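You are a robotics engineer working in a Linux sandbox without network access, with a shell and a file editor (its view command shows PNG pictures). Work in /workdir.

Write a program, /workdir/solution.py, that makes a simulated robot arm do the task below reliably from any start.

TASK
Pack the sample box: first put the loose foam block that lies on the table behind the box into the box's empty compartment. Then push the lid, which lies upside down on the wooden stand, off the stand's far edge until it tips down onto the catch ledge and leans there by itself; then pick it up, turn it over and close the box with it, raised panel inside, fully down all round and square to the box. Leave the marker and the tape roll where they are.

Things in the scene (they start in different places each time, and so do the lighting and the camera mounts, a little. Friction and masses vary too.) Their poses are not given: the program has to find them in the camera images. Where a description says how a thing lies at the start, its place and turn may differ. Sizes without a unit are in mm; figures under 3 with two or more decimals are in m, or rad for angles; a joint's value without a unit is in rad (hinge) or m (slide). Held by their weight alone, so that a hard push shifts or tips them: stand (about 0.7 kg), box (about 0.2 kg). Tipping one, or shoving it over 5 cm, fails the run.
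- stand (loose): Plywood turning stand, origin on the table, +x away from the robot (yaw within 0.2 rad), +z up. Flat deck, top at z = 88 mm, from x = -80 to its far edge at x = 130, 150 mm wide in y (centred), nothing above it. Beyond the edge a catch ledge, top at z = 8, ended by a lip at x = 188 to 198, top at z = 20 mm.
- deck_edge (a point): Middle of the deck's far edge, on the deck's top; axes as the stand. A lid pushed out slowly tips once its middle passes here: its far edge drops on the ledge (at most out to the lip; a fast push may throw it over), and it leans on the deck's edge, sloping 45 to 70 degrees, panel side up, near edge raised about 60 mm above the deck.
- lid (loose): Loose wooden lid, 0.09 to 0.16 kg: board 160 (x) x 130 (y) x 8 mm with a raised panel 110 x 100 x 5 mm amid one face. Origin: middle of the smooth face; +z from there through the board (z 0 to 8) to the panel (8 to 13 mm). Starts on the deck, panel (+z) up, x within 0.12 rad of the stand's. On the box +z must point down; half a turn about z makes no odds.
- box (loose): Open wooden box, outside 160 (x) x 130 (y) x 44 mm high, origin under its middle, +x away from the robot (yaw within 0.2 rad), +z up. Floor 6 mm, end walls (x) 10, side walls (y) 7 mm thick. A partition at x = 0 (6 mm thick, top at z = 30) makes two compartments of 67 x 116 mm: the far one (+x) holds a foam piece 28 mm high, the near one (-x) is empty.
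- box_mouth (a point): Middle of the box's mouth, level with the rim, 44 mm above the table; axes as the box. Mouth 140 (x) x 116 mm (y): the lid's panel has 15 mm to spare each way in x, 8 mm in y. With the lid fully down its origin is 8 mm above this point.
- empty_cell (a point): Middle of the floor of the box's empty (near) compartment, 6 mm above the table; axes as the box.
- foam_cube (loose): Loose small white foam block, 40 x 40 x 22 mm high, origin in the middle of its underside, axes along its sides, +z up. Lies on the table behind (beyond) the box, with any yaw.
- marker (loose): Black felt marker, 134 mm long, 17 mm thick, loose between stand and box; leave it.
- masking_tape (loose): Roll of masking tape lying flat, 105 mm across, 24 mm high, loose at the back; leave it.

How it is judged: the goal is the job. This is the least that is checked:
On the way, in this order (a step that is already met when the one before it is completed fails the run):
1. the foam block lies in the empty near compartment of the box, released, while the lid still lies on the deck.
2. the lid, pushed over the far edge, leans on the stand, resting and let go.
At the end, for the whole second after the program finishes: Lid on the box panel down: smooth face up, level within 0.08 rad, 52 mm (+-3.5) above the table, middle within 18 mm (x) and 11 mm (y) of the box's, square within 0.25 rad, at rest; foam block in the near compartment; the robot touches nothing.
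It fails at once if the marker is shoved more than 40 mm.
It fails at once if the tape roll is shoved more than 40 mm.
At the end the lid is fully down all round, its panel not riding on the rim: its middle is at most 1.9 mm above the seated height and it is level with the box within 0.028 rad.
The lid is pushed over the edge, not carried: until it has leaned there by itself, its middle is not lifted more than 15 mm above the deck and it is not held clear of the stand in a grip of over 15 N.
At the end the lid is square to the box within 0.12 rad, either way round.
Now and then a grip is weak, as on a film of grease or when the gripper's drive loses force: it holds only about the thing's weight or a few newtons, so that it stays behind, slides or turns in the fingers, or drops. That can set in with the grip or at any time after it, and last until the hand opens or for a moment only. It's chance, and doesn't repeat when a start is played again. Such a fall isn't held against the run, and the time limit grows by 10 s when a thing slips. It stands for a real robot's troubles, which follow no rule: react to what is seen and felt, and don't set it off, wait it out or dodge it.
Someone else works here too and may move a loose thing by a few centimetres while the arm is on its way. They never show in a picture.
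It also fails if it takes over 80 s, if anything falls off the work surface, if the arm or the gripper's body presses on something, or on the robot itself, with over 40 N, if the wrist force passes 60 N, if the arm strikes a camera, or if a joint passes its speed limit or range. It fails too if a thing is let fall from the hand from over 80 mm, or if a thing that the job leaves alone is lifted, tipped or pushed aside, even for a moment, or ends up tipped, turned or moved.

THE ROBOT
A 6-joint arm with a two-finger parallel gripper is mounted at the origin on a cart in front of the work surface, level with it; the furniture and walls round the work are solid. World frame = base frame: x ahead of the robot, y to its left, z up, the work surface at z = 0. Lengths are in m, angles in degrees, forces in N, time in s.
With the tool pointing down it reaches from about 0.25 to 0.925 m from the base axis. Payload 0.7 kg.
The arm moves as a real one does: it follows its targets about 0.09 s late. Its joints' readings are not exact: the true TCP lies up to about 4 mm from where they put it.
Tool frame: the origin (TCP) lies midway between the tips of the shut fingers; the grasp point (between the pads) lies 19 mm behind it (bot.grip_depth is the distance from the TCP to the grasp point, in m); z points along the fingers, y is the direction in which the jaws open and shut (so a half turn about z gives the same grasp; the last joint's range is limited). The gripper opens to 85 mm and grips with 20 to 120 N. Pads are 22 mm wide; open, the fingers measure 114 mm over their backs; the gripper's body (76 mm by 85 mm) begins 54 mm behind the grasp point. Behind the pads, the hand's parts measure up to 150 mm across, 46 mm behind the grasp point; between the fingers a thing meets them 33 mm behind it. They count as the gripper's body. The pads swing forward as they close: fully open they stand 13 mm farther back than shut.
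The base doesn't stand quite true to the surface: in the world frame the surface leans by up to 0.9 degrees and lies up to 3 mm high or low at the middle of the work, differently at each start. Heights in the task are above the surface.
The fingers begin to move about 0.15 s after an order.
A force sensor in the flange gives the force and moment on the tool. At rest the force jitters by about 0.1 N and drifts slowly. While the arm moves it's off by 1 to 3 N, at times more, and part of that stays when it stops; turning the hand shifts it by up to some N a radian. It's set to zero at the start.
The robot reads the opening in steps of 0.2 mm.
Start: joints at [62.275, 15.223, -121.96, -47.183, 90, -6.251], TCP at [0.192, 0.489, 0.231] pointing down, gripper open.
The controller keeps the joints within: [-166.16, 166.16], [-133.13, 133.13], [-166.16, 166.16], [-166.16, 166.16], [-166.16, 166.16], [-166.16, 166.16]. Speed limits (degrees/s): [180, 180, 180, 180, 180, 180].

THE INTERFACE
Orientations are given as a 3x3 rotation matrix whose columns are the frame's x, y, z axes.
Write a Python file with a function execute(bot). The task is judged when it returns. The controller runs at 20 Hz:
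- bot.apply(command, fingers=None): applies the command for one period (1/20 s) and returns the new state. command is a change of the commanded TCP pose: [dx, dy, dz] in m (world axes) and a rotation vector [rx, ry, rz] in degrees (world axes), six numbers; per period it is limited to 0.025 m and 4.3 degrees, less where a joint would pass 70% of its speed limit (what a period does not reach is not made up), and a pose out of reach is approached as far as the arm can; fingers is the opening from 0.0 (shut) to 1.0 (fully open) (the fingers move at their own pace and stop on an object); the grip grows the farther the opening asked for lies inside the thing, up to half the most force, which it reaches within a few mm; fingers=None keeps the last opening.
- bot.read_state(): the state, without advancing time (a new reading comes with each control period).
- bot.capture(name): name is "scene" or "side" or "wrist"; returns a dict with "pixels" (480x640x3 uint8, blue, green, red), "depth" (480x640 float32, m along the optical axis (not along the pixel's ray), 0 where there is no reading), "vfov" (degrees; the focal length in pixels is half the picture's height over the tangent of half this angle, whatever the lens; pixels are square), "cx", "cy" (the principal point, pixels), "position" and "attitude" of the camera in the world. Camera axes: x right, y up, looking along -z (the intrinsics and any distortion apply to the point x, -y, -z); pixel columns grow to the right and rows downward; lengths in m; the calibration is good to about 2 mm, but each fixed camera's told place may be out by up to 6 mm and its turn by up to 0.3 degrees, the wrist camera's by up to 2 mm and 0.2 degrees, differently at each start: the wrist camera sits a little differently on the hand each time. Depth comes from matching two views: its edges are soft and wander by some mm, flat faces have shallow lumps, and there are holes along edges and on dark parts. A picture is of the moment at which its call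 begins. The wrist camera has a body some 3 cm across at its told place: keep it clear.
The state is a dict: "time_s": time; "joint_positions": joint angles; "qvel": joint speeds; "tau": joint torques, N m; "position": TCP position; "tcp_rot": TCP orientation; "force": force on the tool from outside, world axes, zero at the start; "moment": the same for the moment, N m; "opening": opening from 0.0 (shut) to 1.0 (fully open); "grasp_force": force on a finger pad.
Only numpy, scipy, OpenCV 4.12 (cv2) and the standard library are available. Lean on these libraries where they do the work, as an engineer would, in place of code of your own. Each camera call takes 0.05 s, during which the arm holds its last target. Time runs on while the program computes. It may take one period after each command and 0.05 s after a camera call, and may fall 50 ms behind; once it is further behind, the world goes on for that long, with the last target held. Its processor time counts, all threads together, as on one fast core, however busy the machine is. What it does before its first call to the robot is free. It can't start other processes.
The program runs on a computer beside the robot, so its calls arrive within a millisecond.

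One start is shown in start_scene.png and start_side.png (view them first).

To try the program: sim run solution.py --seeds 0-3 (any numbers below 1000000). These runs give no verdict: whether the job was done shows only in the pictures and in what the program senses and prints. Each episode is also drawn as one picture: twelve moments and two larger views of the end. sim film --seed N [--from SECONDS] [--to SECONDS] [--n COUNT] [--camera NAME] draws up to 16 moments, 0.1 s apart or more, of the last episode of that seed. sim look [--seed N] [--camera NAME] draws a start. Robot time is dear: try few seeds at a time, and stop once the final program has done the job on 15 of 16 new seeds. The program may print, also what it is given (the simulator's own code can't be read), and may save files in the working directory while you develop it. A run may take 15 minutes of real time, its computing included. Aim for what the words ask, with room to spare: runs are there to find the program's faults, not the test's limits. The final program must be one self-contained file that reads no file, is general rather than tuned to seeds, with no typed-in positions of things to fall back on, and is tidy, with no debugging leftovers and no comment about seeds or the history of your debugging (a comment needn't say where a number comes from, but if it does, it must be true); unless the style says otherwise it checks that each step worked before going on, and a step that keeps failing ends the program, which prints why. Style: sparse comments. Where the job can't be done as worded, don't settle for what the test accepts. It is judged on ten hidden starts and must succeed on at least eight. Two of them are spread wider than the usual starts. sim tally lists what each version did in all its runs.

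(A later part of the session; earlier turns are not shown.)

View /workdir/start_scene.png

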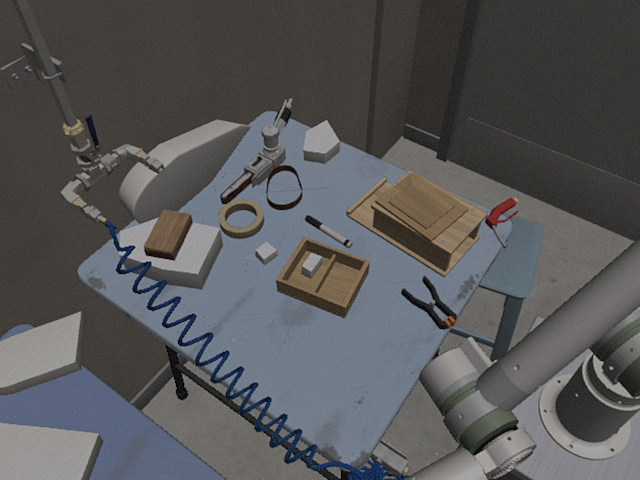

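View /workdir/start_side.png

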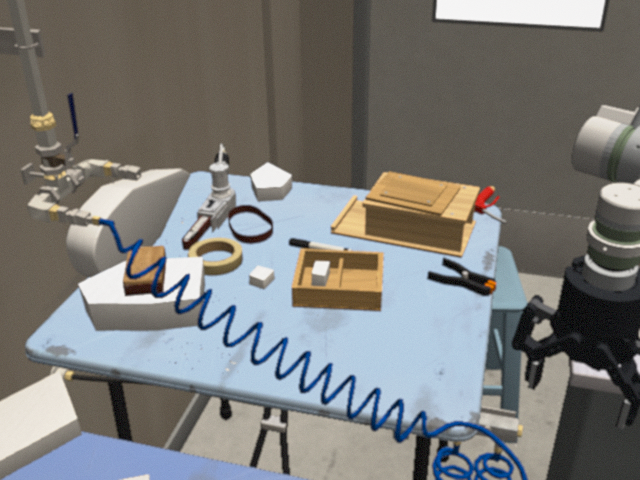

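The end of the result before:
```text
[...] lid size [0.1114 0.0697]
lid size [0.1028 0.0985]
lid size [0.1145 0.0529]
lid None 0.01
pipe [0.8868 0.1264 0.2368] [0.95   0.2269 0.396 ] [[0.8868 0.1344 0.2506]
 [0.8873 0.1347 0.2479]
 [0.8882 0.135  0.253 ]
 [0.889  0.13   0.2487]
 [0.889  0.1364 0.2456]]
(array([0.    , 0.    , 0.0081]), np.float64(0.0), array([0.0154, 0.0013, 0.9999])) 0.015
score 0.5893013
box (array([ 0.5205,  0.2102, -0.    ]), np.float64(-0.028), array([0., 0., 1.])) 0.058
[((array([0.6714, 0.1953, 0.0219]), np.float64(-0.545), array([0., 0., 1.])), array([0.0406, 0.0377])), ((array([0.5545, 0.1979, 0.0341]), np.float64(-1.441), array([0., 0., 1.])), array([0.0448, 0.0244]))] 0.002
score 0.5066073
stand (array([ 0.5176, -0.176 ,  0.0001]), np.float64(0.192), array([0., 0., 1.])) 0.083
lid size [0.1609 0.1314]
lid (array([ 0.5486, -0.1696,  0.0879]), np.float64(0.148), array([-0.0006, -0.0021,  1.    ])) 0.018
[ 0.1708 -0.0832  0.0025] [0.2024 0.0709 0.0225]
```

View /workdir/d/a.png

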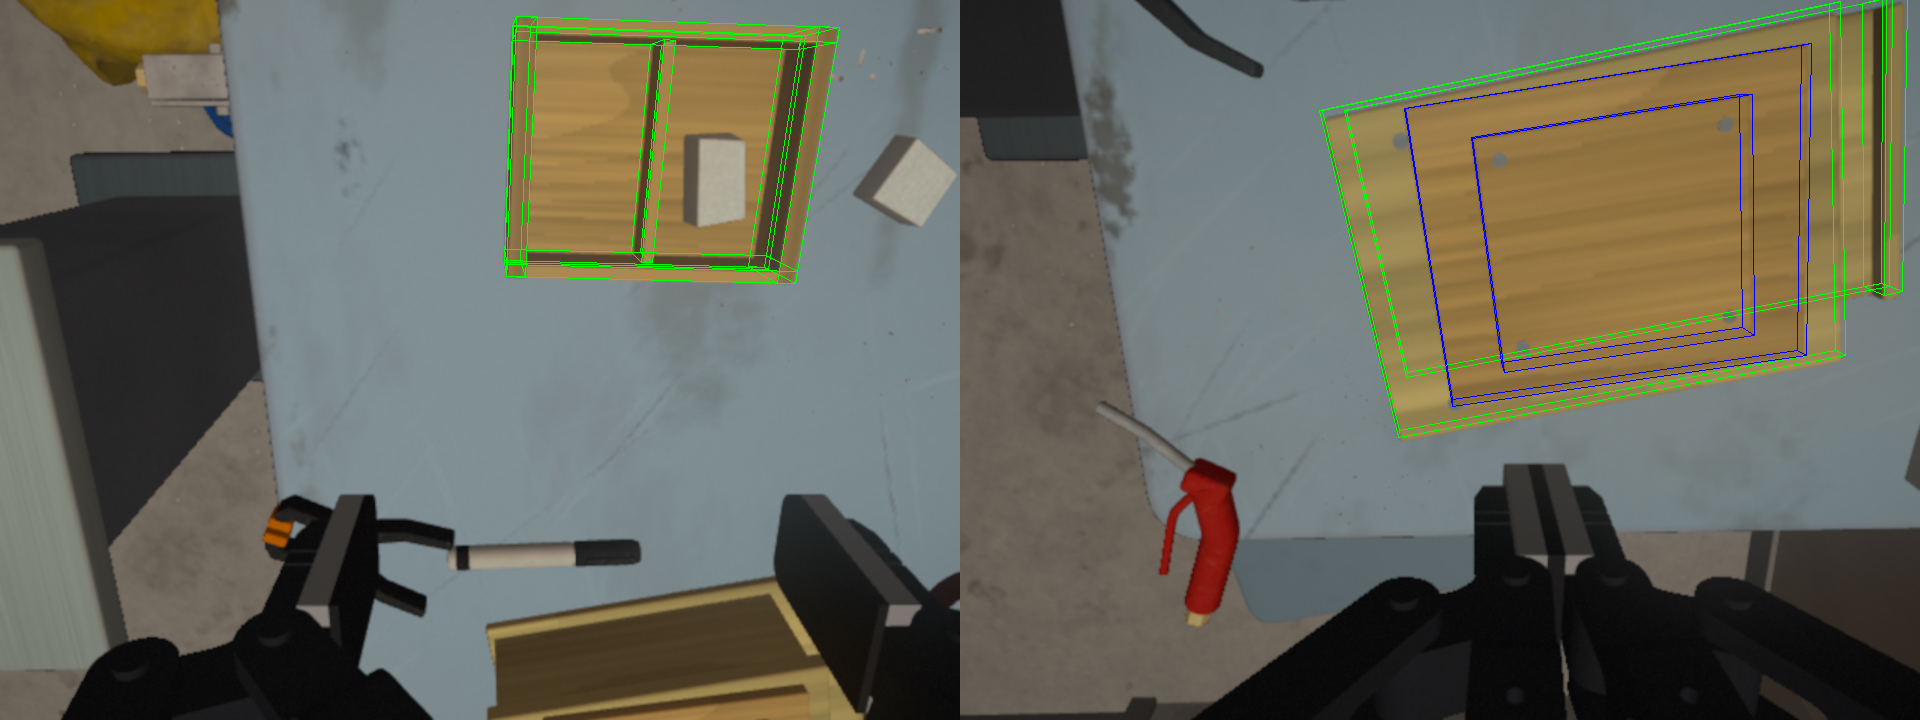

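```bash
cd /workdir; cat > p2.py <<'E'

def pad_setback(width):
    """How far the fingertips stand behind the TCP at an opening."""
    return 0.0569 - np.sqrt(0.0571 ** 2 - (width / 2 - 0.0049) ** 2)


class Arm:
    def __init__(self, bot):
        self.bot = bot
        self.state = bot.read_state()
        self.table = np.eye(4)
        self.command = self.measured()

    def measured(self):
        pose = shift(*self.state['position'])
        pose[:3, :3] = self.state['tcp_rot']
        return pose

    @property
    def pose(self):
        return relative(self.table, self.measured())

    @property
    def width(self):
        return self.state['opening'] * STROKE

    def send(self, pose, fingers=None):
        rotation = Rotation.from_matrix(pose[:3, :3] @ self.command[:3, :3].T).as_rotvec(degrees=True)
        self.state = self.bot.apply([*(pose[:3, 3] - self.command[:3, 3]), *rotation], fingers)
        self.command = pose

    def wait(self, seconds):
        for _ in range(round(seconds / PERIOD)):
            self.send(self.command)

    def grip(self, width, wait=True):
        self.send(self.command, width / STROKE)
        if wait:
            self.wait(0.25)
            for _ in range(15):
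                before = self.width
                self.wait(0.1)
                if abs(self.width - before) < 0.0003:
                    break

    def move(self, *targets, speed=0.35, spin=1.25, max_force=20.0, min_width=-1.0):
        """Move smoothly through the targets. Stops and returns False on contact."""
        keys = np.array([self.command, *(self.table @ target for target in targets)])
        knots = np.arange(len(keys))
        slerp = Slerp(knots, Rotation.from_matrix(keys[:, :3, :3]))

        def along(s):
            poses = np.tile(np.eye(4), (len(s), 1, 1))
            poses[:, :3, :3] = slerp(s).as_matrix()
            poses[:, :3, 3] = np.transpose([np.interp(s, knots, keys[:, i, 3]) for i in range(3)])
            return poses

        s = np.linspace(0, knots[-1], 10 * len(targets) + 1)
        poses, turns = along(s), slerp(s)
        joints = [joints_for(pose) for pose in poses]
        if any(q is None for q in joints):
            raise Retry('a pose is out of reach')
        spans = np.max([np.linalg.norm(np.diff(poses[:, :3, 3], axis=0), axis=1) / speed,
                        (turns[1:] * turns[:-1].inv()).magnitude() / spin,
                        np.abs(np.diff(joints, axis=0)).max(1) / 1.6], axis=0)
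        clock = np.r_[0, np.cumsum(spans + 1e-6)]
        pace = np.convolve(np.ones(int(clock[-1] / PERIOD) + 1), np.ones(6))
        trail, forces = [self.command] * 4, [self.state['force']] * 10
        for pose in along(np.interp(np.cumsum(pace) / pace.sum() * clock[-1], clock, s)):
            self.send(pose)
            if np.linalg.norm(np.subtract(self.state['force'], forces[-10])) > max_force:
                self.contact = self.pose
                for earlier in trail[:-4:-1]:
                    self.send(earlier)
                return False
            if self.width < min_width:
                raise Retry('it slipped out of the fingers')
            trail.append(pose)
            forces.append(self.state['force'])
        return True

    def go(self, *targets, **options):
        if not self.move(*targets, **options):
            raise Retry('the hand ran into something')

    def look(self, level=False):
        """Wrist picture once the arm is at rest; level=True also measures the work surface."""
        self.wait(0.15)
        for _ in range(10):
            if np.abs(self.state['qvel']).max() < 0.8:
                break
            self.wait(PERIOD)
        DBG('look err', self.measured()[:3, 3] - self.command[:3, 3])
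        view = View(self.bot.capture('wrist'), self.measured(), None if level else self.table)
        self.table = view.table
        return view


# The job

GRIP_DEPTH = 0.034
LID_GRIP = shift(GRIP_DEPTH - LID_HALF[0], 0, LID_THICK / 2) @ turn('zy', [-np.pi / 2, np.pi / 2])
PUSH_WIDTH, RELEASE_WIDTH, PAD_HALF = 0.055, 0.046, 0.011
HINGE_X = -0.076
WRIST_BALLS = np.array([[0, 0, -0.10, 0.055], [0, 0, -0.15, 0.05], [0, 0, -0.23, 0.045], [0, 0.08, -0.216, 0.04],
                        [0, 0.167, -0.216, 0.055], [0, -0.06, -0.08, 0.02], [0.083, -0.02, -0.142, 0.022]])


def on_edge(frame, x, z, tilt):
    """Lid panel down with its free edge at (x, z) of the frame and the gripped edge raised by tilt."""
    return frame @ shift(x, 0, z) @ turn('y', -tilt) @ shift(LID_HALF[0], 0, BOARD) @ turn('y', np.pi)


class Job:
    def __init__(self, bot):
        self.arm = Arm(bot)
        scene = self.scene()
        self.box, self.stand = find_upright(scene, BOX), find_upright(scene, STAND)
        if self.box is None or self.stand is None:
            raise Failure('the box or the stand is not in the scene picture')
        points = scene.points[(scene.points[:, 0] > self.box[0, 3] + 0.1) & (np.abs(scene.points[:, 2] - 0.27) < 0.25)]
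        self.clutter = cKDTree(thin(points[distance(STAND, into(self.stand, points)) > 0.04], 40000))
        self.packed_foam = None
        self.lid_site = 'stand'
        DBG('scene', self.box, self.stand)

    def scene(self):
        return View(self.arm.bot.capture('scene'), self.arm.measured(), stride=1)

    def run(self):
        self.repeat('packing the foam block', self.advance_block, 5)
        self.repeat('closing the box', self.advance_lid, 10)

    def repeat(self, name, advance, rounds):
        """Look and act until advance() sees that its part of the job is done."""
        trouble = 'no progress'
        for _ in range(rounds):
            try:
                if advance():
                    return
            except Retry as error:
                trouble = error
                print(f'{name}: {trouble}')
        raise Failure(f'{name} keeps failing: {trouble}')

    def rise(self, height):
        pose = self.arm.pose
        return shift(z=max(0.0, height - pose[2, 3])) @ pose

    def locate(self, view, parts, guess):
        pose = find_upright(view, parts, guess)
        if pose is None:
            raise Retry('the box or the stand is not where it was')
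        DBG('located', pose)
        return pose

    def has_room(self, pose):
        balls = WRIST_BALLS[:, :3] @ pose[:3, :3].T + pose[:3, 3]
        room = self.clutter.query(balls, k=[4], distance_upper_bound=0.1)[0][:, 0] - WRIST_BALLS[:, 3]
        return room.min() > 0.02 and joints_for(self.arm.table @ shift(0.005) @ pose) is not None

    def drawn_in(self, pose):
        """The pose, brought towards the robot until the wrist has room."""
        return self.first_with_room([shift(-x) @ pose] for x in np.arange(0, 0.2, 0.01))[0]

    def first_with_room(self, paths):
        for path in paths:
            if all(self.has_room(pose) for pose in path):
                return path
        raise Failure('there is no room for the wrist')

    # Foam block

    def advance_block(self):
        arm = self.arm
        arm.go(self.rise(0.1), self.box @ shift(0.08, -0.02, 0.26) @ down())
        arm.grip(0.07, wait=False)
        view = arm.look(level=self.packed_foam is None)
        self.box = self.locate(view, BOX, self.box)
        block, size = self.find_block(view)
        x, y, top = relative(self.box, block)[:3, 3]
        DBG('block in box', x, y, top)
        if abs(x - CELL_X) < 0.025 and abs(y) < 0.05 and top < FLOOR + BLOCK_HEIGHT + 0.005:
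            return True
        self.place_block(self.pick_block(block, size))
        return False

    def find_block(self, view):
        """The loose block, told from the foam piece that the far compartment held at the start."""
        things = find_foam(view)
        spots = [relative(self.box, pose)[:3, 3] for pose, _ in things]
        DBG('foam', spots, [s for _, s in things])
        if self.packed_foam is None:
            self.packed_foam = [p for p in spots if 0 < p[0] < 0.07 and abs(p[1]) < 0.058]
        loose = [thing for thing, p in zip(things, spots) if np.linalg.norm(p) < 0.3
                 and all(np.linalg.norm(p - packed) > 0.015 for packed in self.packed_foam)]
        if not loose:
            raise Retry('the foam block is not in view')
        return min(loose, key=lambda thing: np.abs(thing[1] - BLOCK_WIDTH).sum())

    def block_grasp(self, block, size):
        """Jaws as nearly across the box as the block allows, and on its flat faces if it stands on edge."""
        period = np.pi if size[1] < 0.03 else np.pi / 2
        yaw = yaw_of(self.box) + wrap(yaw_of(block) - yaw_of(self.box), period)
        return shift(*block[:3, 3]) @ down(yaw)

    def pick_block(self, block, size):
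        """Returns how far the block's underside is below the TCP."""
        arm = self.arm
        grasp = self.block_grasp(block, size)
        for _ in range(4):
            arm.go(shift(z=0.04) @ grasp)
            aimed = block
            block, size = self.find_block(arm.look())
            if gap(aimed, block) < 0.008:
                break
            grasp = self.block_grasp(block, size)
        else:
            raise Retry('the foam block does not stay put')
        grasp = shift(*block[:3, 3]) @ down(yaw_of(grasp) + wrap(yaw_of(block) - yaw_of(grasp), np.pi / 2))
        arm.go(shift(z=0.015) @ grasp, shift(z=-0.018) @ grasp, speed=0.06, max_force=9)
        arm.grip(0.0)
        DBG('block width', arm.width)
        if not 0.017 < arm.width < 0.046:
            arm.grip(0.07)
            raise Retry('the fingers missed the foam block')
        return (BLOCK_HEIGHT if arm.width > 0.03 else BLOCK_WIDTH) - 0.018

    def place_block(self, overhang):
        arm = self.arm

        def over_cell(z):
            return self.box @ shift(CELL_X, 0, z + overhang) @ down()

        arm.go(self.rise(0.08 + overhang), over_cell(0.09), speed=0.25, min_width=0.015)
        self.box = self.locate(arm.look(), BOX, self.box)
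        arm.go(over_cell(RIM + 0.012), speed=0.15, min_width=0.015)
        arm.move(over_cell(FLOOR + 0.002), speed=0.05, max_force=8, min_width=0.015)
        arm.grip(arm.width + 0.012)
        arm.go(over_cell(RIM + 0.02), speed=0.15)

    # Lid

    def advance_lid(self):
        lid = self.survey_lid()
        on_box, on_stand = relative(self.box, lid), relative(self.stand, lid)
        DBG('lid on box', on_box, 'on stand', on_stand)
        if np.all(np.abs(on_box[:2, 3]) < LID_HALF) and lid[2, 2] < -0.95:
            return self.seat_lid(on_box)
        if slope_of(lid) < 0.1 and on_stand[2, 3] > DECK - 0.01:
            self.tip_lid(lid)
        elif lid[2, 0] < -0.5 and abs(lid[2, 1]) < 0.3:
            self.pick_lid(lid)
            self.turn_lid(lid)
            self.lay_lid()
        else:
            raise Failure('the lid lies where the fingers cannot get round its edge')
        return False

    def survey_lid(self):
        """Look for the lid from above, first where it should be."""
        arm = self.arm
        for site in sorted(('stand', 'box', 'between'), key=lambda name: name != self.lid_site):
            if site == 'stand':
                spot = self.stand @ shift(0.08, -0.04, 0.27) @ down(-np.pi / 2)
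            elif site == 'box':
                spot = self.box @ shift(-0.02, -0.05, 0.2) @ down(-np.pi / 2)
            else:
                spot = shift(0.05, -0.06, 0.36) @ shift(*(self.box[:3, 3] + self.stand[:3, 3]) / 2) @ down(-np.pi / 2)
            arm.go(self.drawn_in(self.rise(min(0.17, arm.pose[2, 3] + 0.05))), *self.unwind(spot), spot)
            arm.grip(PUSH_WIDTH, wait=False)
            self.view = view = arm.look()
            if site == 'stand':
                self.stand = self.locate(view, STAND, self.stand)
            lid = find_lid(view, self.stand, self.box)
            if lid is not None:
                self.lid_site = site
                return lid
        raise Retry('the lid is not in view')

    def unwind(self, target):
        """A waypoint that takes a large turn of the hand through the middle of the last joint's range."""
        if self.arm.pose[1, 0] * target[1, 0] > -0.3:
            return []
        return [shift(*target[:2, 3], max(target[2, 3], 0.25)) @ down()]

    def tip_lid(self, lid):
        """Push the lid over the deck's edge with two fingertips, which also squares it to the edge."""
        arm = self.arm

        def fingers(x, z):
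            return self.stand @ shift(x - LID_HALF[0] - PAD_HALF, y, DECK + z - pad_setback(PUSH_WIDTH)) @ down()

        local = relative(self.stand, lid)
        if abs(yaw_of(local)) > 0.6:
            raise Failure('the lid lies crosswise on the deck')
        start, y = local[0, 3] - 0.007 - 0.07 * abs(yaw_of(local)), local[1, 3]
        arm.go(fingers(start, 0.05))
        self.confirm(lid)
        arm.go(fingers(start, 0.02), speed=0.1, max_force=9)
        arm.go(fingers(start, 0.006), speed=0.03, max_force=7)
        touched = not arm.move(fingers(start, -0.005), speed=0.01, max_force=4)
        height = 0.003 + (arm.contact[2, 3] - fingers(start, 0)[2, 3] if touched else 0)
        DBG('touch', touched, height - 0.003, start)
        arm.go(fingers(start, height), max_force=40)
        arm.go(fingers(max(start, DECK_EDGE - 0.012), height), speed=0.06, max_force=9)
        arm.go(fingers(DECK_EDGE + 0.006, height), speed=0.015, max_force=9)
        arm.go(fingers(DECK_EDGE - 0.02, height + 0.005), fingers(DECK_EDGE - 0.03, 0.08), speed=0.12)

    def confirm(self, lid):
        """Check from close by that the lid still lies where it was seen."""
        view = self.arm.look()
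        stand = refine(view.grid[view.valid & view.wooden], STAND, self.stand)
        DBG('confirm', relative(self.stand, stand))

    def pick_lid(self, lid):
        arm = self.arm
        grasp = lid @ LID_GRIP
        ready = grasp @ shift(z=-GRIP_DEPTH - 0.025)
        arm.grip(0.036, wait=False)
        arm.go(*self.unwind(ready), ready @ shift(z=-0.03), ready)
        self.confirm(lid)
        arm.go(grasp, speed=0.07, max_force=8)
        arm.grip(0.0)
        DBG('lid width', arm.width)
        if not 0.005 < arm.width < 0.018:
            arm.grip(0.036)
            arm.go(ready, speed=0.1)
            raise Retry('the fingers missed the lid')

    def turn_lid(self, lid):
        """Draw the lid up its slope and swing it through the vertical, low over the deck."""
        arm = self.arm
        clear = DECK + 0.018
        foot = lid[2, 3] + LID_HALF[0] * lid[2, 0]
        path = [shift(z=0.006) @ lid @ LID_GRIP,
                shift(z=0.006) @ lid @ shift((clear - foot - 0.006) / lid[2, 0]) @ LID_GRIP]
        upright = on_edge(self.stand, 0.05, clear, np.pi / 2) @ LID_GRIP
        if lid[2, 2] < 0:
            path += [upright @ turn('z', -np.pi), upright @ turn('z', -np.pi / 2)]
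        path += [upright] + [self.drawn_in(on_edge(self.stand, x, clear, tilt) @ LID_GRIP)
                             for x, tilt in ((0.0, 1.2), (-0.04, 0.8), (-0.06, 0.35))]
        arm.go(*path, speed=0.2, min_width=0.004)

    def lay_lid(self):
        """Set the free edge on the near wall, lower the other on one finger and draw that finger out."""
        arm = self.arm
        self.lid_site = 'box'
        held = LID_GRIP

        def landing():
            return self.first_with_room([on_edge(self.box, HINGE_X, RIM + z, tilt) @ held for z in (0.025, 0.002)]
                                        for tilt in np.arange(0.35, 0.9, 0.05))

        hover = landing()[0]
        arm.go(self.drawn_in(shift(z=DECK - RIM - 0.007) @ hover), hover, speed=0.25, min_width=0.004)
        view = arm.look()
        self.box = self.locate(view, BOX, self.box)
        self.scene()
        DBG('held', arm.pose, arm.width)
        hover, touch = landing()
        arm.go(hover, speed=0.1, min_width=0.004)
        arm.move(touch, speed=0.04, max_force=6, min_width=0.004)

        def lower_tip(x, z, tilt):
            return (self.box @ shift(HINGE_X + 2 * LID_HALF[0] + x, 0, RIM + z) @ turn('y', np.pi / 2 - tilt)
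                    @ down(-np.pi / 2) @ shift(0, RELEASE_WIDTH / 2, pad_setback(RELEASE_WIDTH)))

        lowered, free, away = self.first_with_room(
            [lower_tip(-0.003 - 0.028 * np.cos(tilt), 0.011, tilt), lower_tip(0.012, 0.010, tilt),
             lower_tip(0.016, 0.03, tilt)] for tilt in np.arange(0.66, 1.15, 0.05))
        arm.grip(RELEASE_WIDTH)
        arm.go(lowered, free, away, speed=0.05, spin=0.5, max_force=12)

    def seat_lid(self, on_box):
        return True


def execute(bot):
    cv2.setNumThreads(1)
    try:
        Job(bot).run()
        print('The box is packed and closed.')
    except Failure as error:
        print(f'Stopped: {error}')
E
cat > dbg.py <<'E'

import pickle as _pk, time as _tm, traceback as _tb
np.set_printoptions(precision=4,suppress=True,linewidth=200)
_B=[None]
def _f(a):
    if isinstance(a,np.ndarray) and a.shape==(4,4): return f'<{np.round(a[:3,3]*1000,1)} yaw {yaw_of(a):.3f} n {np.round(a[:3,2],3)}>'
    if isinstance(a,(float,np.floating)): return f'{a:.4f}'
    if isinstance(a,list): return ' '.join(map(_f,a))
    return str(a)
def DBG(*a): print(f"{_B[0].read_state()['time_s']:.1f} #{len(_B[0].shots)-1}" if _B[0] else '',*map(_f,a))
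class _Rec:
    def __init__(s,b): s.b=b;s.log=[];s.shots=[];s.grip_depth=b.grip_depth
    def read_state(s): return s.b.read_state()
    def apply(s,c,f=None): r=s.b.apply(c,f);s.log.append(r);return r
    def capture(s,n):
        st=s.b.read_state();c=s.b.capture(n);j=_J[0]
        s.shots.append((n,c,st,{k:getattr(j,k,None) for k in('box','stand')},j.arm.table));return c
_ex=execute;_J=[None];_i=Job.__init__
def _init(s,b): _J[0]=s;_i(s,b)
Job.__init__=_init
def execute(bot):
    _B[0]=r=_Rec(bot)
    try: _ex(r)
    except Exception: print(_tb.format_exc())
    finally:
        n='d/r%d.pkl'%int(r.shots[0][1]['cx']*1e4%1e5);print('saved',n,'t',r.log[-1]['time_s']);_pk.dump((r.shots,r.log),open(n,'wb'))
E
cat > mk.sh <<'E'
cat p1.py p2.py dbg.py > dev.py; cat p1.py p2.py | grep -v '^ *DBG(' > solution.py
E
sh mk.sh; sim run dev.py --seeds 1
```

```text
seed 1: stopped at 70.62 s: the program stopped with an error, or used up its computing time (70.62 s, 0.47 s of it while the program computed)
  peaks (forces smoothed over 0.04 s; joint_speed as a share of its limit): {'wrist_N': 18.0, 'joint_speed': 0.4}
  printed:
    Traceback (most recent call last):
      File "/workdir/dev.py", line 687, in execute
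        n='d/r%d.pkl'%int(r.shots[0][1]['cx']*1e4%1e5);print('saved',n,'t',r.log[-1]['time_s']);_pk.dump((r.shots,r.log),open(n,'wb'))
                                                                                                ~~~~~~~~^^^^^^^^^^^^^^^^^^^^^^^^^^^^^^
    OSError: [Errno 27] File too large
    0.2 #0 score 0.3420
    0.3 #0 score 0.5184
    0.3 #0 scene <[530.3 209.4   4.4] yaw -0.015 n [0. 0. 1.]> <[ 527.1 -182.     5.6] yaw 0.182 n [0. 0. 1.]>
    2.3 #0 look err [-0.0009  0.0004  0.0015]
    2.3 #1 score 0.5434
    2.3 #1 located <[521.2 211.5  -0. ] yaw -0.022 n [0. 0. 1.]>
    2.3 #1 foam [ 0.1512 -0.012   0.0225] [ 0.0363 -0.0111  0.0342] [0.0377 0.0344] [0.0428 0.0259]
    2.3 #1 block in box 0.1512 -0.0120 0.0225
    3.4 #1 look err [-0.0007  0.0005 -0.0011]
    3.5 #2 foam [ 0.2559 -0.0053  0.0607] [ 0.1525 -0.0116  0.0226] [ 0.0471 -0.018   0.0342] [0.0546 0.0246] [0.0368 0.0353] [0.0467 0.0206]
    5.2 #2 block width 0.0355
    6.8 #2 look err [ 0.002  -0.001   0.0006]
    6.8 #3 score 0.3958
    6.8 #3 located <[521.  212.1   0.1] yaw -0.028 n [0. 0. 1.]>
    10.8 #3 look err [-0.0011  0.0025  0.0001]
    10.9 #4 score 0.4544
    10.9 #4 located <[521.2 211.8   0. ] yaw -0.022 n [0. 0. 1.]>
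    10.9 #4 foam [ 0.0357 -0.0115  0.0342] [-0.0379  0.0018  0.0283] [0.0427 0.0265] [0.0353 0.0345]
    10.9 #4 block in box -0.0379 0.0018 0.0283
    12.6 #4 look err [-0.0005 -0.0003  0.0017]
    12.6 #5 score 0.6318
    12.6 #5 located <[ 520.2 -175.7    0.5] yaw 0.187 n [0. 0. 1.]>
    12.6 #5 lid size [0.1622 0.1292]
    12.7 #5 lid on box <[  37.3 -377.7   88.3] yaw 0.171 n [-0.002 -0.001  1.   ]> on stand <[31.2  3.3 87.8] yaw -0.038 n [-0.002 -0.001  1.   ]>
    14.5 #5 look err [0.0014 0.0003 0.0011]
    14.6 #6 confirm <[-0.1  2.3  0. ] yaw 0.001 n [0. 0. 1.]>
    17.0 #6 touch True 0.0002 0.0215
    closing the box: the hand ran into something
    20.1 #6 look err [-0.0006  0.      0.0009]
    20.1 #7 score 0.6170
    20.1 #7 located <[ 519.8 -175.7    0.3] yaw 0.187 n [0. 0. 1.]>
    20.1 #7 lid size [0.1586 0.1275]
    20.2 #7 lid on box <[  59.6 -370.2   88.3] yaw 0.208 n [-0.002 -0.001  1.   ]> on stand <[55.   6.1 88. ] yaw -0.001 n [-0.002 -0.     1.   ]>
    22.1 #7 look err [0.001  0.0007 0.0008]
    22.2 #8 confirm <[1.2 1.8 0.1] yaw 0.006 n [0. 0. 1.]>
    24.6 #8 touch True 0.0003 0.0479
    closing the box: the hand ran into something
    27.7 #8 look err [-0.0006 -0.     -0.0006]
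    27.7 #9 score 0.4506
    27.7 #9 located <[ 519.7 -175.8    0.3] yaw 0.188 n [0. 0. 1.]>
    27.7 #9 lid size [0.1587 0.1274]
    27.8 #9 lid on box <[  84.7 -363.6   88.4] yaw 0.214 n [-0.002 -0.001  1.   ]> on stand <[81.   7.3 88.1] yaw 0.004 n [-0.002 -0.     1.   ]>
    29.7 #9 look err [0.001  0.0007 0.0015]
    29.8 #10 confirm <[0.8 2.  0.2] yaw -0.001 n [0. 0. 1.]>
    32.1 #10 touch True 0.0004 0.0737
    closing the box: the hand ran into something
    35.2 #10 look err [-0.0006  0.     -0.0016]
    35.2 #11 score 0.4132
    35.3 #11 located <[ 574.1 -165.3    0.4] yaw 0.187 n [0. 0. 1.]>
    35.3 #11 lid size [0.1592 0.1274]
    35.3 #11 lid on box <[ 107.2 -357.7   88.4] yaw 0.209 n [-0.003 -0.001  1.   ]> on stand <[48.8  8.3 88.1] yaw 0.000 n [-0.003 -0.001  1.   ]>
    37.2 #11 look err [0.0014 0.001  0.0022]
    37.2 #12 confirm <[-10.6   1.4   0.1] yaw 0.001 n [0. 0. 1.]>
    39.6 #12 touch True 0.0003 0.0418
    46.0 #12 look err [-0.      0.0004  0.0014]
    46.1 #13 score 0.3201
    46.1 #13 located <[ 626.2 -155.6    0.4] yaw 0.189 n [0. 0. 1.]>
    46.1 #13 lid size [0.1479 0.1006]
    46.1 #13 lid size [0.1283 0.042 ]
    46.1 #13 lid size [0.1063 0.1013]
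    47.7 #13 look err [ 0.0016 -0.0016  0.0005]
    49.1 #14 look err [-0.0007  0.0022  0.0007]
    49.1 #15 lid size [0.1007 0.0661]
    49.1 #15 lid size [0.1105 0.065 ]
    49.1 #15 lid size [0.0917 0.0421]
    closing the box: the lid is not in view
    50.2 #15 look err [-0.0003 -0.     -0.0008]
    50.2 #16 score 0.3129
    50.2 #16 located <[ 624.5 -158.9    0.4] yaw 0.138 n [0. 0. 1.]>
    50.2 #16 lid size [0.1472 0.062 ]
    50.2 #16 lid size [0.1272 0.0393]
    50.2 #16 lid size [0.106  0.0809]
    51.9 #16 look err [ 0.0019 -0.0012  0.0005]
    53.4 #17 look err [-0.0004  0.0017  0.0009]
    53.4 #18 lid size [0.0981 0.0688]
    53.4 #18 lid size [0.1101 0.0653]
    53.4 #18 lid size [0.0943 0.0408]
    closing the box: the lid is not in view
    54.5 #18 look err [-0.0003 -0.0004 -0.0009]
    54.5 #19 score 0.3103
    54.5 #19 located <[ 625.8 -156.9    0.4] yaw 0.168 n [0. 0. 1.]>
    54.5 #19 lid size [0.1469 0.0592]
    54.5 #19 lid size [0.1264 0.0405]
    54.5 #19 lid size [0.1057 0.0738]
    56.2 #19 look err [ 0.0019 -0.0011  0.0006]
    57.7 #20 look err [-0.0004  0.0017  0.0009]
    57.7 #21 lid size [0.0991 0.0681]
    57.7 #21 lid size [0.1105 0.0654]
    57.7 #21 lid size [0.0936 0.0422]
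    closing the box: the lid is not in view
    58.8 #21 look err [-0.0003 -0.0003 -0.0009]
    58.8 #22 score 0.3125
    58.8 #22 located <[ 620.9 -157.5    0.4] yaw 0.176 n [0. 0. 1.]>
    58.8 #22 lid size [0.1475 0.0544]
    58.8 #22 lid size [0.1266 0.0398]
    58.8 #22 lid size [0.1042 0.0747]
    60.5 #22 look err [ 0.0019 -0.0011  0.0006]
    62.0 #23 look err [-0.0004  0.0017  0.0009]
    62.0 #24 lid size [0.0935 0.068 ]
    62.0 #24 lid size [0.1096 0.0653]
    62.0 #24 lid size [0.0949 0.0409]
    closing the box: the lid is not in view
    63.1 #24 look err [-0.0003 -0.0002 -0.0008]
    63.1 #25 score 0.3143
    63.1 #25 located <[ 626.7 -158.6    0.4] yaw 0.139 n [0. 0. 1.]>
    63.1 #25 lid size [0.1495 0.0677]
    63.1 #25 lid size [0.1282 0.0397]
    63.1 #25 lid size [0.1055 0.0946]
    64.8 #25 look err [ 0.0019 -0.0011  0.0005]
    66.3 #26 look err [-0.0004  0.0017  0.0009]
    66.3 #27 lid size [0.1013 0.0692]
    66.3 #27 lid size [0.1083 0.0664]
    66.3 #27 lid size [0.0933 0.0426]
    closing the box: the lid is not in view
    67.4 #27 look err [-0.0003 -0.0004 -0.0009]
    67.4 #28 score 0.3105
    67.4 #28 located <[ 622.3 -157.1    0.4] yaw 0.191 n [0. 0. 1.]>
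    67.4 #28 lid size [0.1477 0.0531]
    67.4 #28 lid size [0.1254 0.0395]
    67.4 #28 lid size [0.1056 0.0749]
    69.1 #28 look err [ 0.0019 -0.0011  0.0006]
    70.6 #29 look err [-0.0004  0.0017  0.0009]
    70.6 #30 lid size [0.0952 0.0675]
    70.6 #30 lid size [0.1095 0.0667]
    70.6 #30 lid size [0.0938 0.0415]
    closing the box: the lid is not in view
    Stopped: closing the box keeps failing: the lid is not in view
    saved d/r60807.pkl t 70.5667
seed 1 drawn, picture: /workdir/pics/film_3_1.png
1 run
```

```bash
cd /workdir; ls -la d; sim film --seed 1 --from 39 --to 46.2 --n 12 --camera side
```

View /workdir/pics/film_3_1.png

```text
total 131464
drwxr-xr-x 2 agent agent     4096 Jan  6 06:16 .
drwxr-xr-x 4 agent agent     4096 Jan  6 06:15 ..
-rw-r--r-- 1 agent agent  1223356 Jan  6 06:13 a.png
-rw-r--r-- 1 agent agent  5819967 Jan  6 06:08 b.png
-rw-r--r-- 1 agent agent 12943685 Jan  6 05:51 probe.pkl
-rw-r--r-- 1 agent agent 47508182 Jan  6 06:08 probe2.pkl
-rw-r--r-- 1 agent agent 67108864 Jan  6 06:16 r60807.pkl
picture: /workdir/pics/part_0_1.png
```

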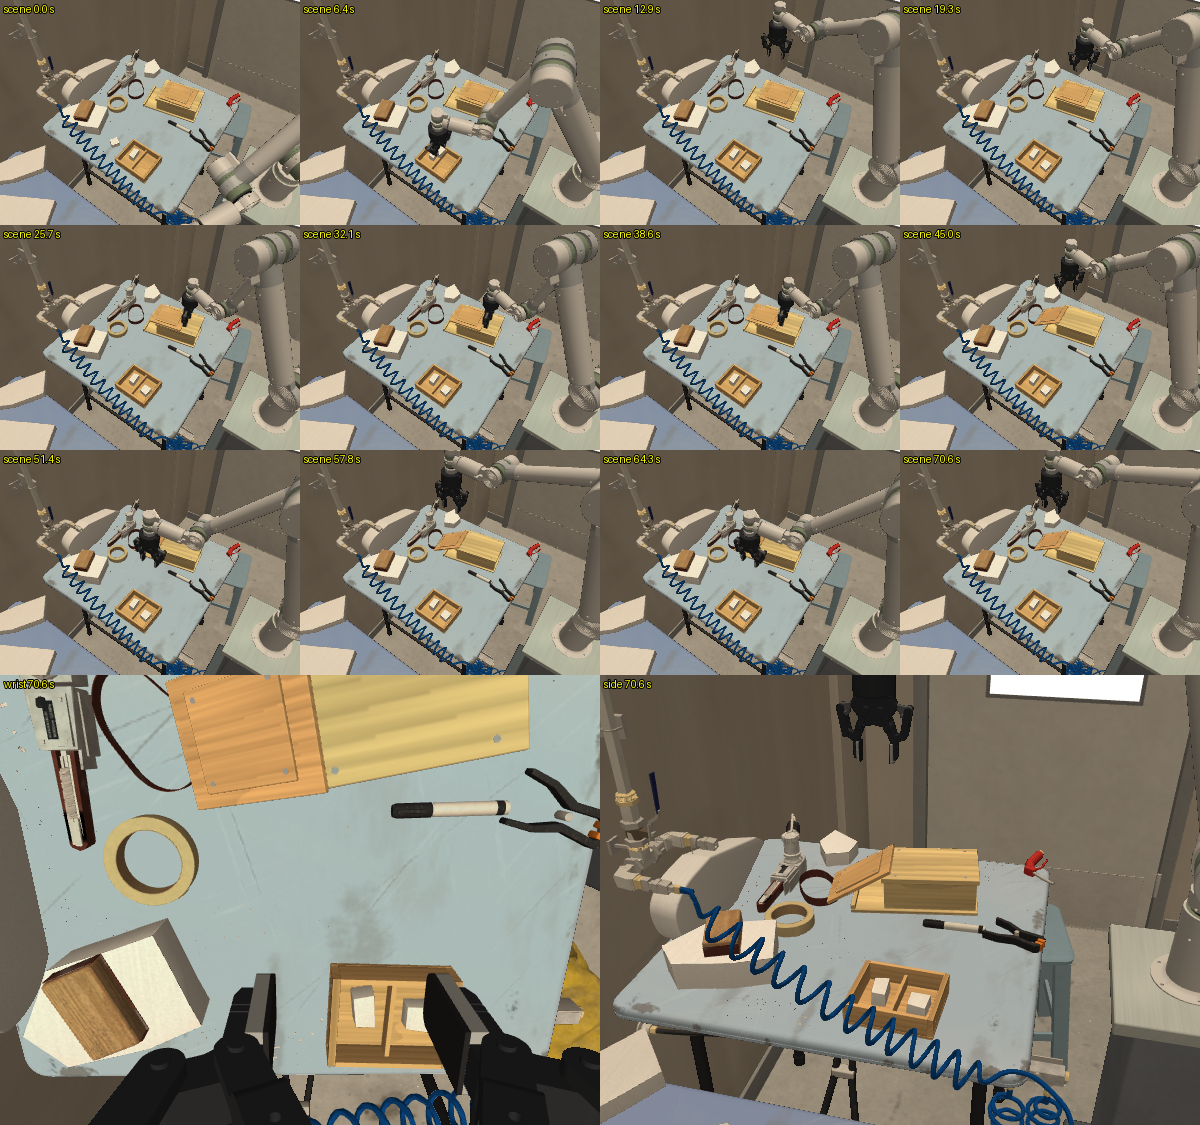

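```bash
cd /workdir; cat > t2.py <<'E'
import pickle,numpy as np
np.set_printoptions(precision=1,suppress=True,linewidth=200)
u=pickle._Unpickler(open('d/r60807.pkl','rb'))
try:u.load()
except Exception as e: print(type(e))
sh=[x for x in u.memo.values() if isinstance(x,tuple) and len(x)==5 and isinstance(x[0],str) and x[0] in('wrist','scene')]
pickle.dump((sh[:16],[]),open('d/s1.pkl','wb'));print(len(sh))
o=pickle.load(open('d/probe2.pkl','rb'));L=o['log']
for i in list(range(38,96,2)): s=L[i];print(i,s['position']*1000,s['force'])
E
python3 t2.py; rm d/r60807.pkl
```

```text
<class '_pickle.UnpicklingError'>
31
38 [430.7 174.1 278.5] [ 1.2  2.3 -0.5]
40 [443.4 157.5 280.9] [ 2.2  1.  -0.1]
42 [448.7 150.7 281.6] [ 2.   1.5 -0.9]
44 [448.8 150.7 281.1] [ 1.7  2.6 -0.2]
46 [449.2 150.8 280.9] [1.2 2.4 0.1]
48 [449.5 150.9 280.7] [ 1.   2.5 -0.3]
50 [449.7 150.9 280.6] [ 0.9  2.4 -0.6]
52 [450.1 150.1 280.5] [ 0.6  4.1 -0. ]
54 [454.1 136.2 280. ] [-0.4  2.1  0.8]
56 [457.9 112.6 277.1] [ 1.2  0.3 -1.3]
58 [461.2  88.7 275. ] [1.9 2.2 0.6]
60 [464.6  65.  274.1] [ 2.6  3.4 -1.7]
62 [468.   41.5 273.3] [-0.1  0.8 -0.6]
64 [471.   18.1 271.2] [1.5 2.8 1.2]
66 [472.7  -5.1 267.7] [ 1.3  3.  -0.8]
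68 [474.5 -28.2 264.2] [ 1.1  2.5 -2. ]
70 [477.9 -51.5 262.2] [ 3.7  2.7 -0.5]
72 [481.3 -74.8 260.2] [ 2.4  2.8 -1.2]
74 [484.7 -98.1 258.2] [-1.   1.6 -3.4]
76 [ 488.  -121.5  256.1] [1.6 3.4 0.5]
78 [ 491.4 -144.8  254.1] [1.9 1.6 0.9]
80 [ 494.8 -168.1  252.2] [ 1.1  0.7 -0.6]
82 [ 498.5 -191.4  250.5] [ 2.4 -0.   0.8]
84 [ 499.6 -200.6  249. ] [ 1.3  0.6 -0.2]
86 [ 499.5 -200.8  249. ] [ 1.7  1.8 -0. ]
88 [ 499.5 -200.8  249. ] [1.4 1.3 0.1]
90 [ 499.5 -200.9  249. ] [ 1.5  2.2 -0. ]
92 [ 499.5 -200.9  249. ] [ 1.7  2.  -0. ]
94 [ 499.7 -201.1  249.1] [ 1.2  2.7 -1.3]
```

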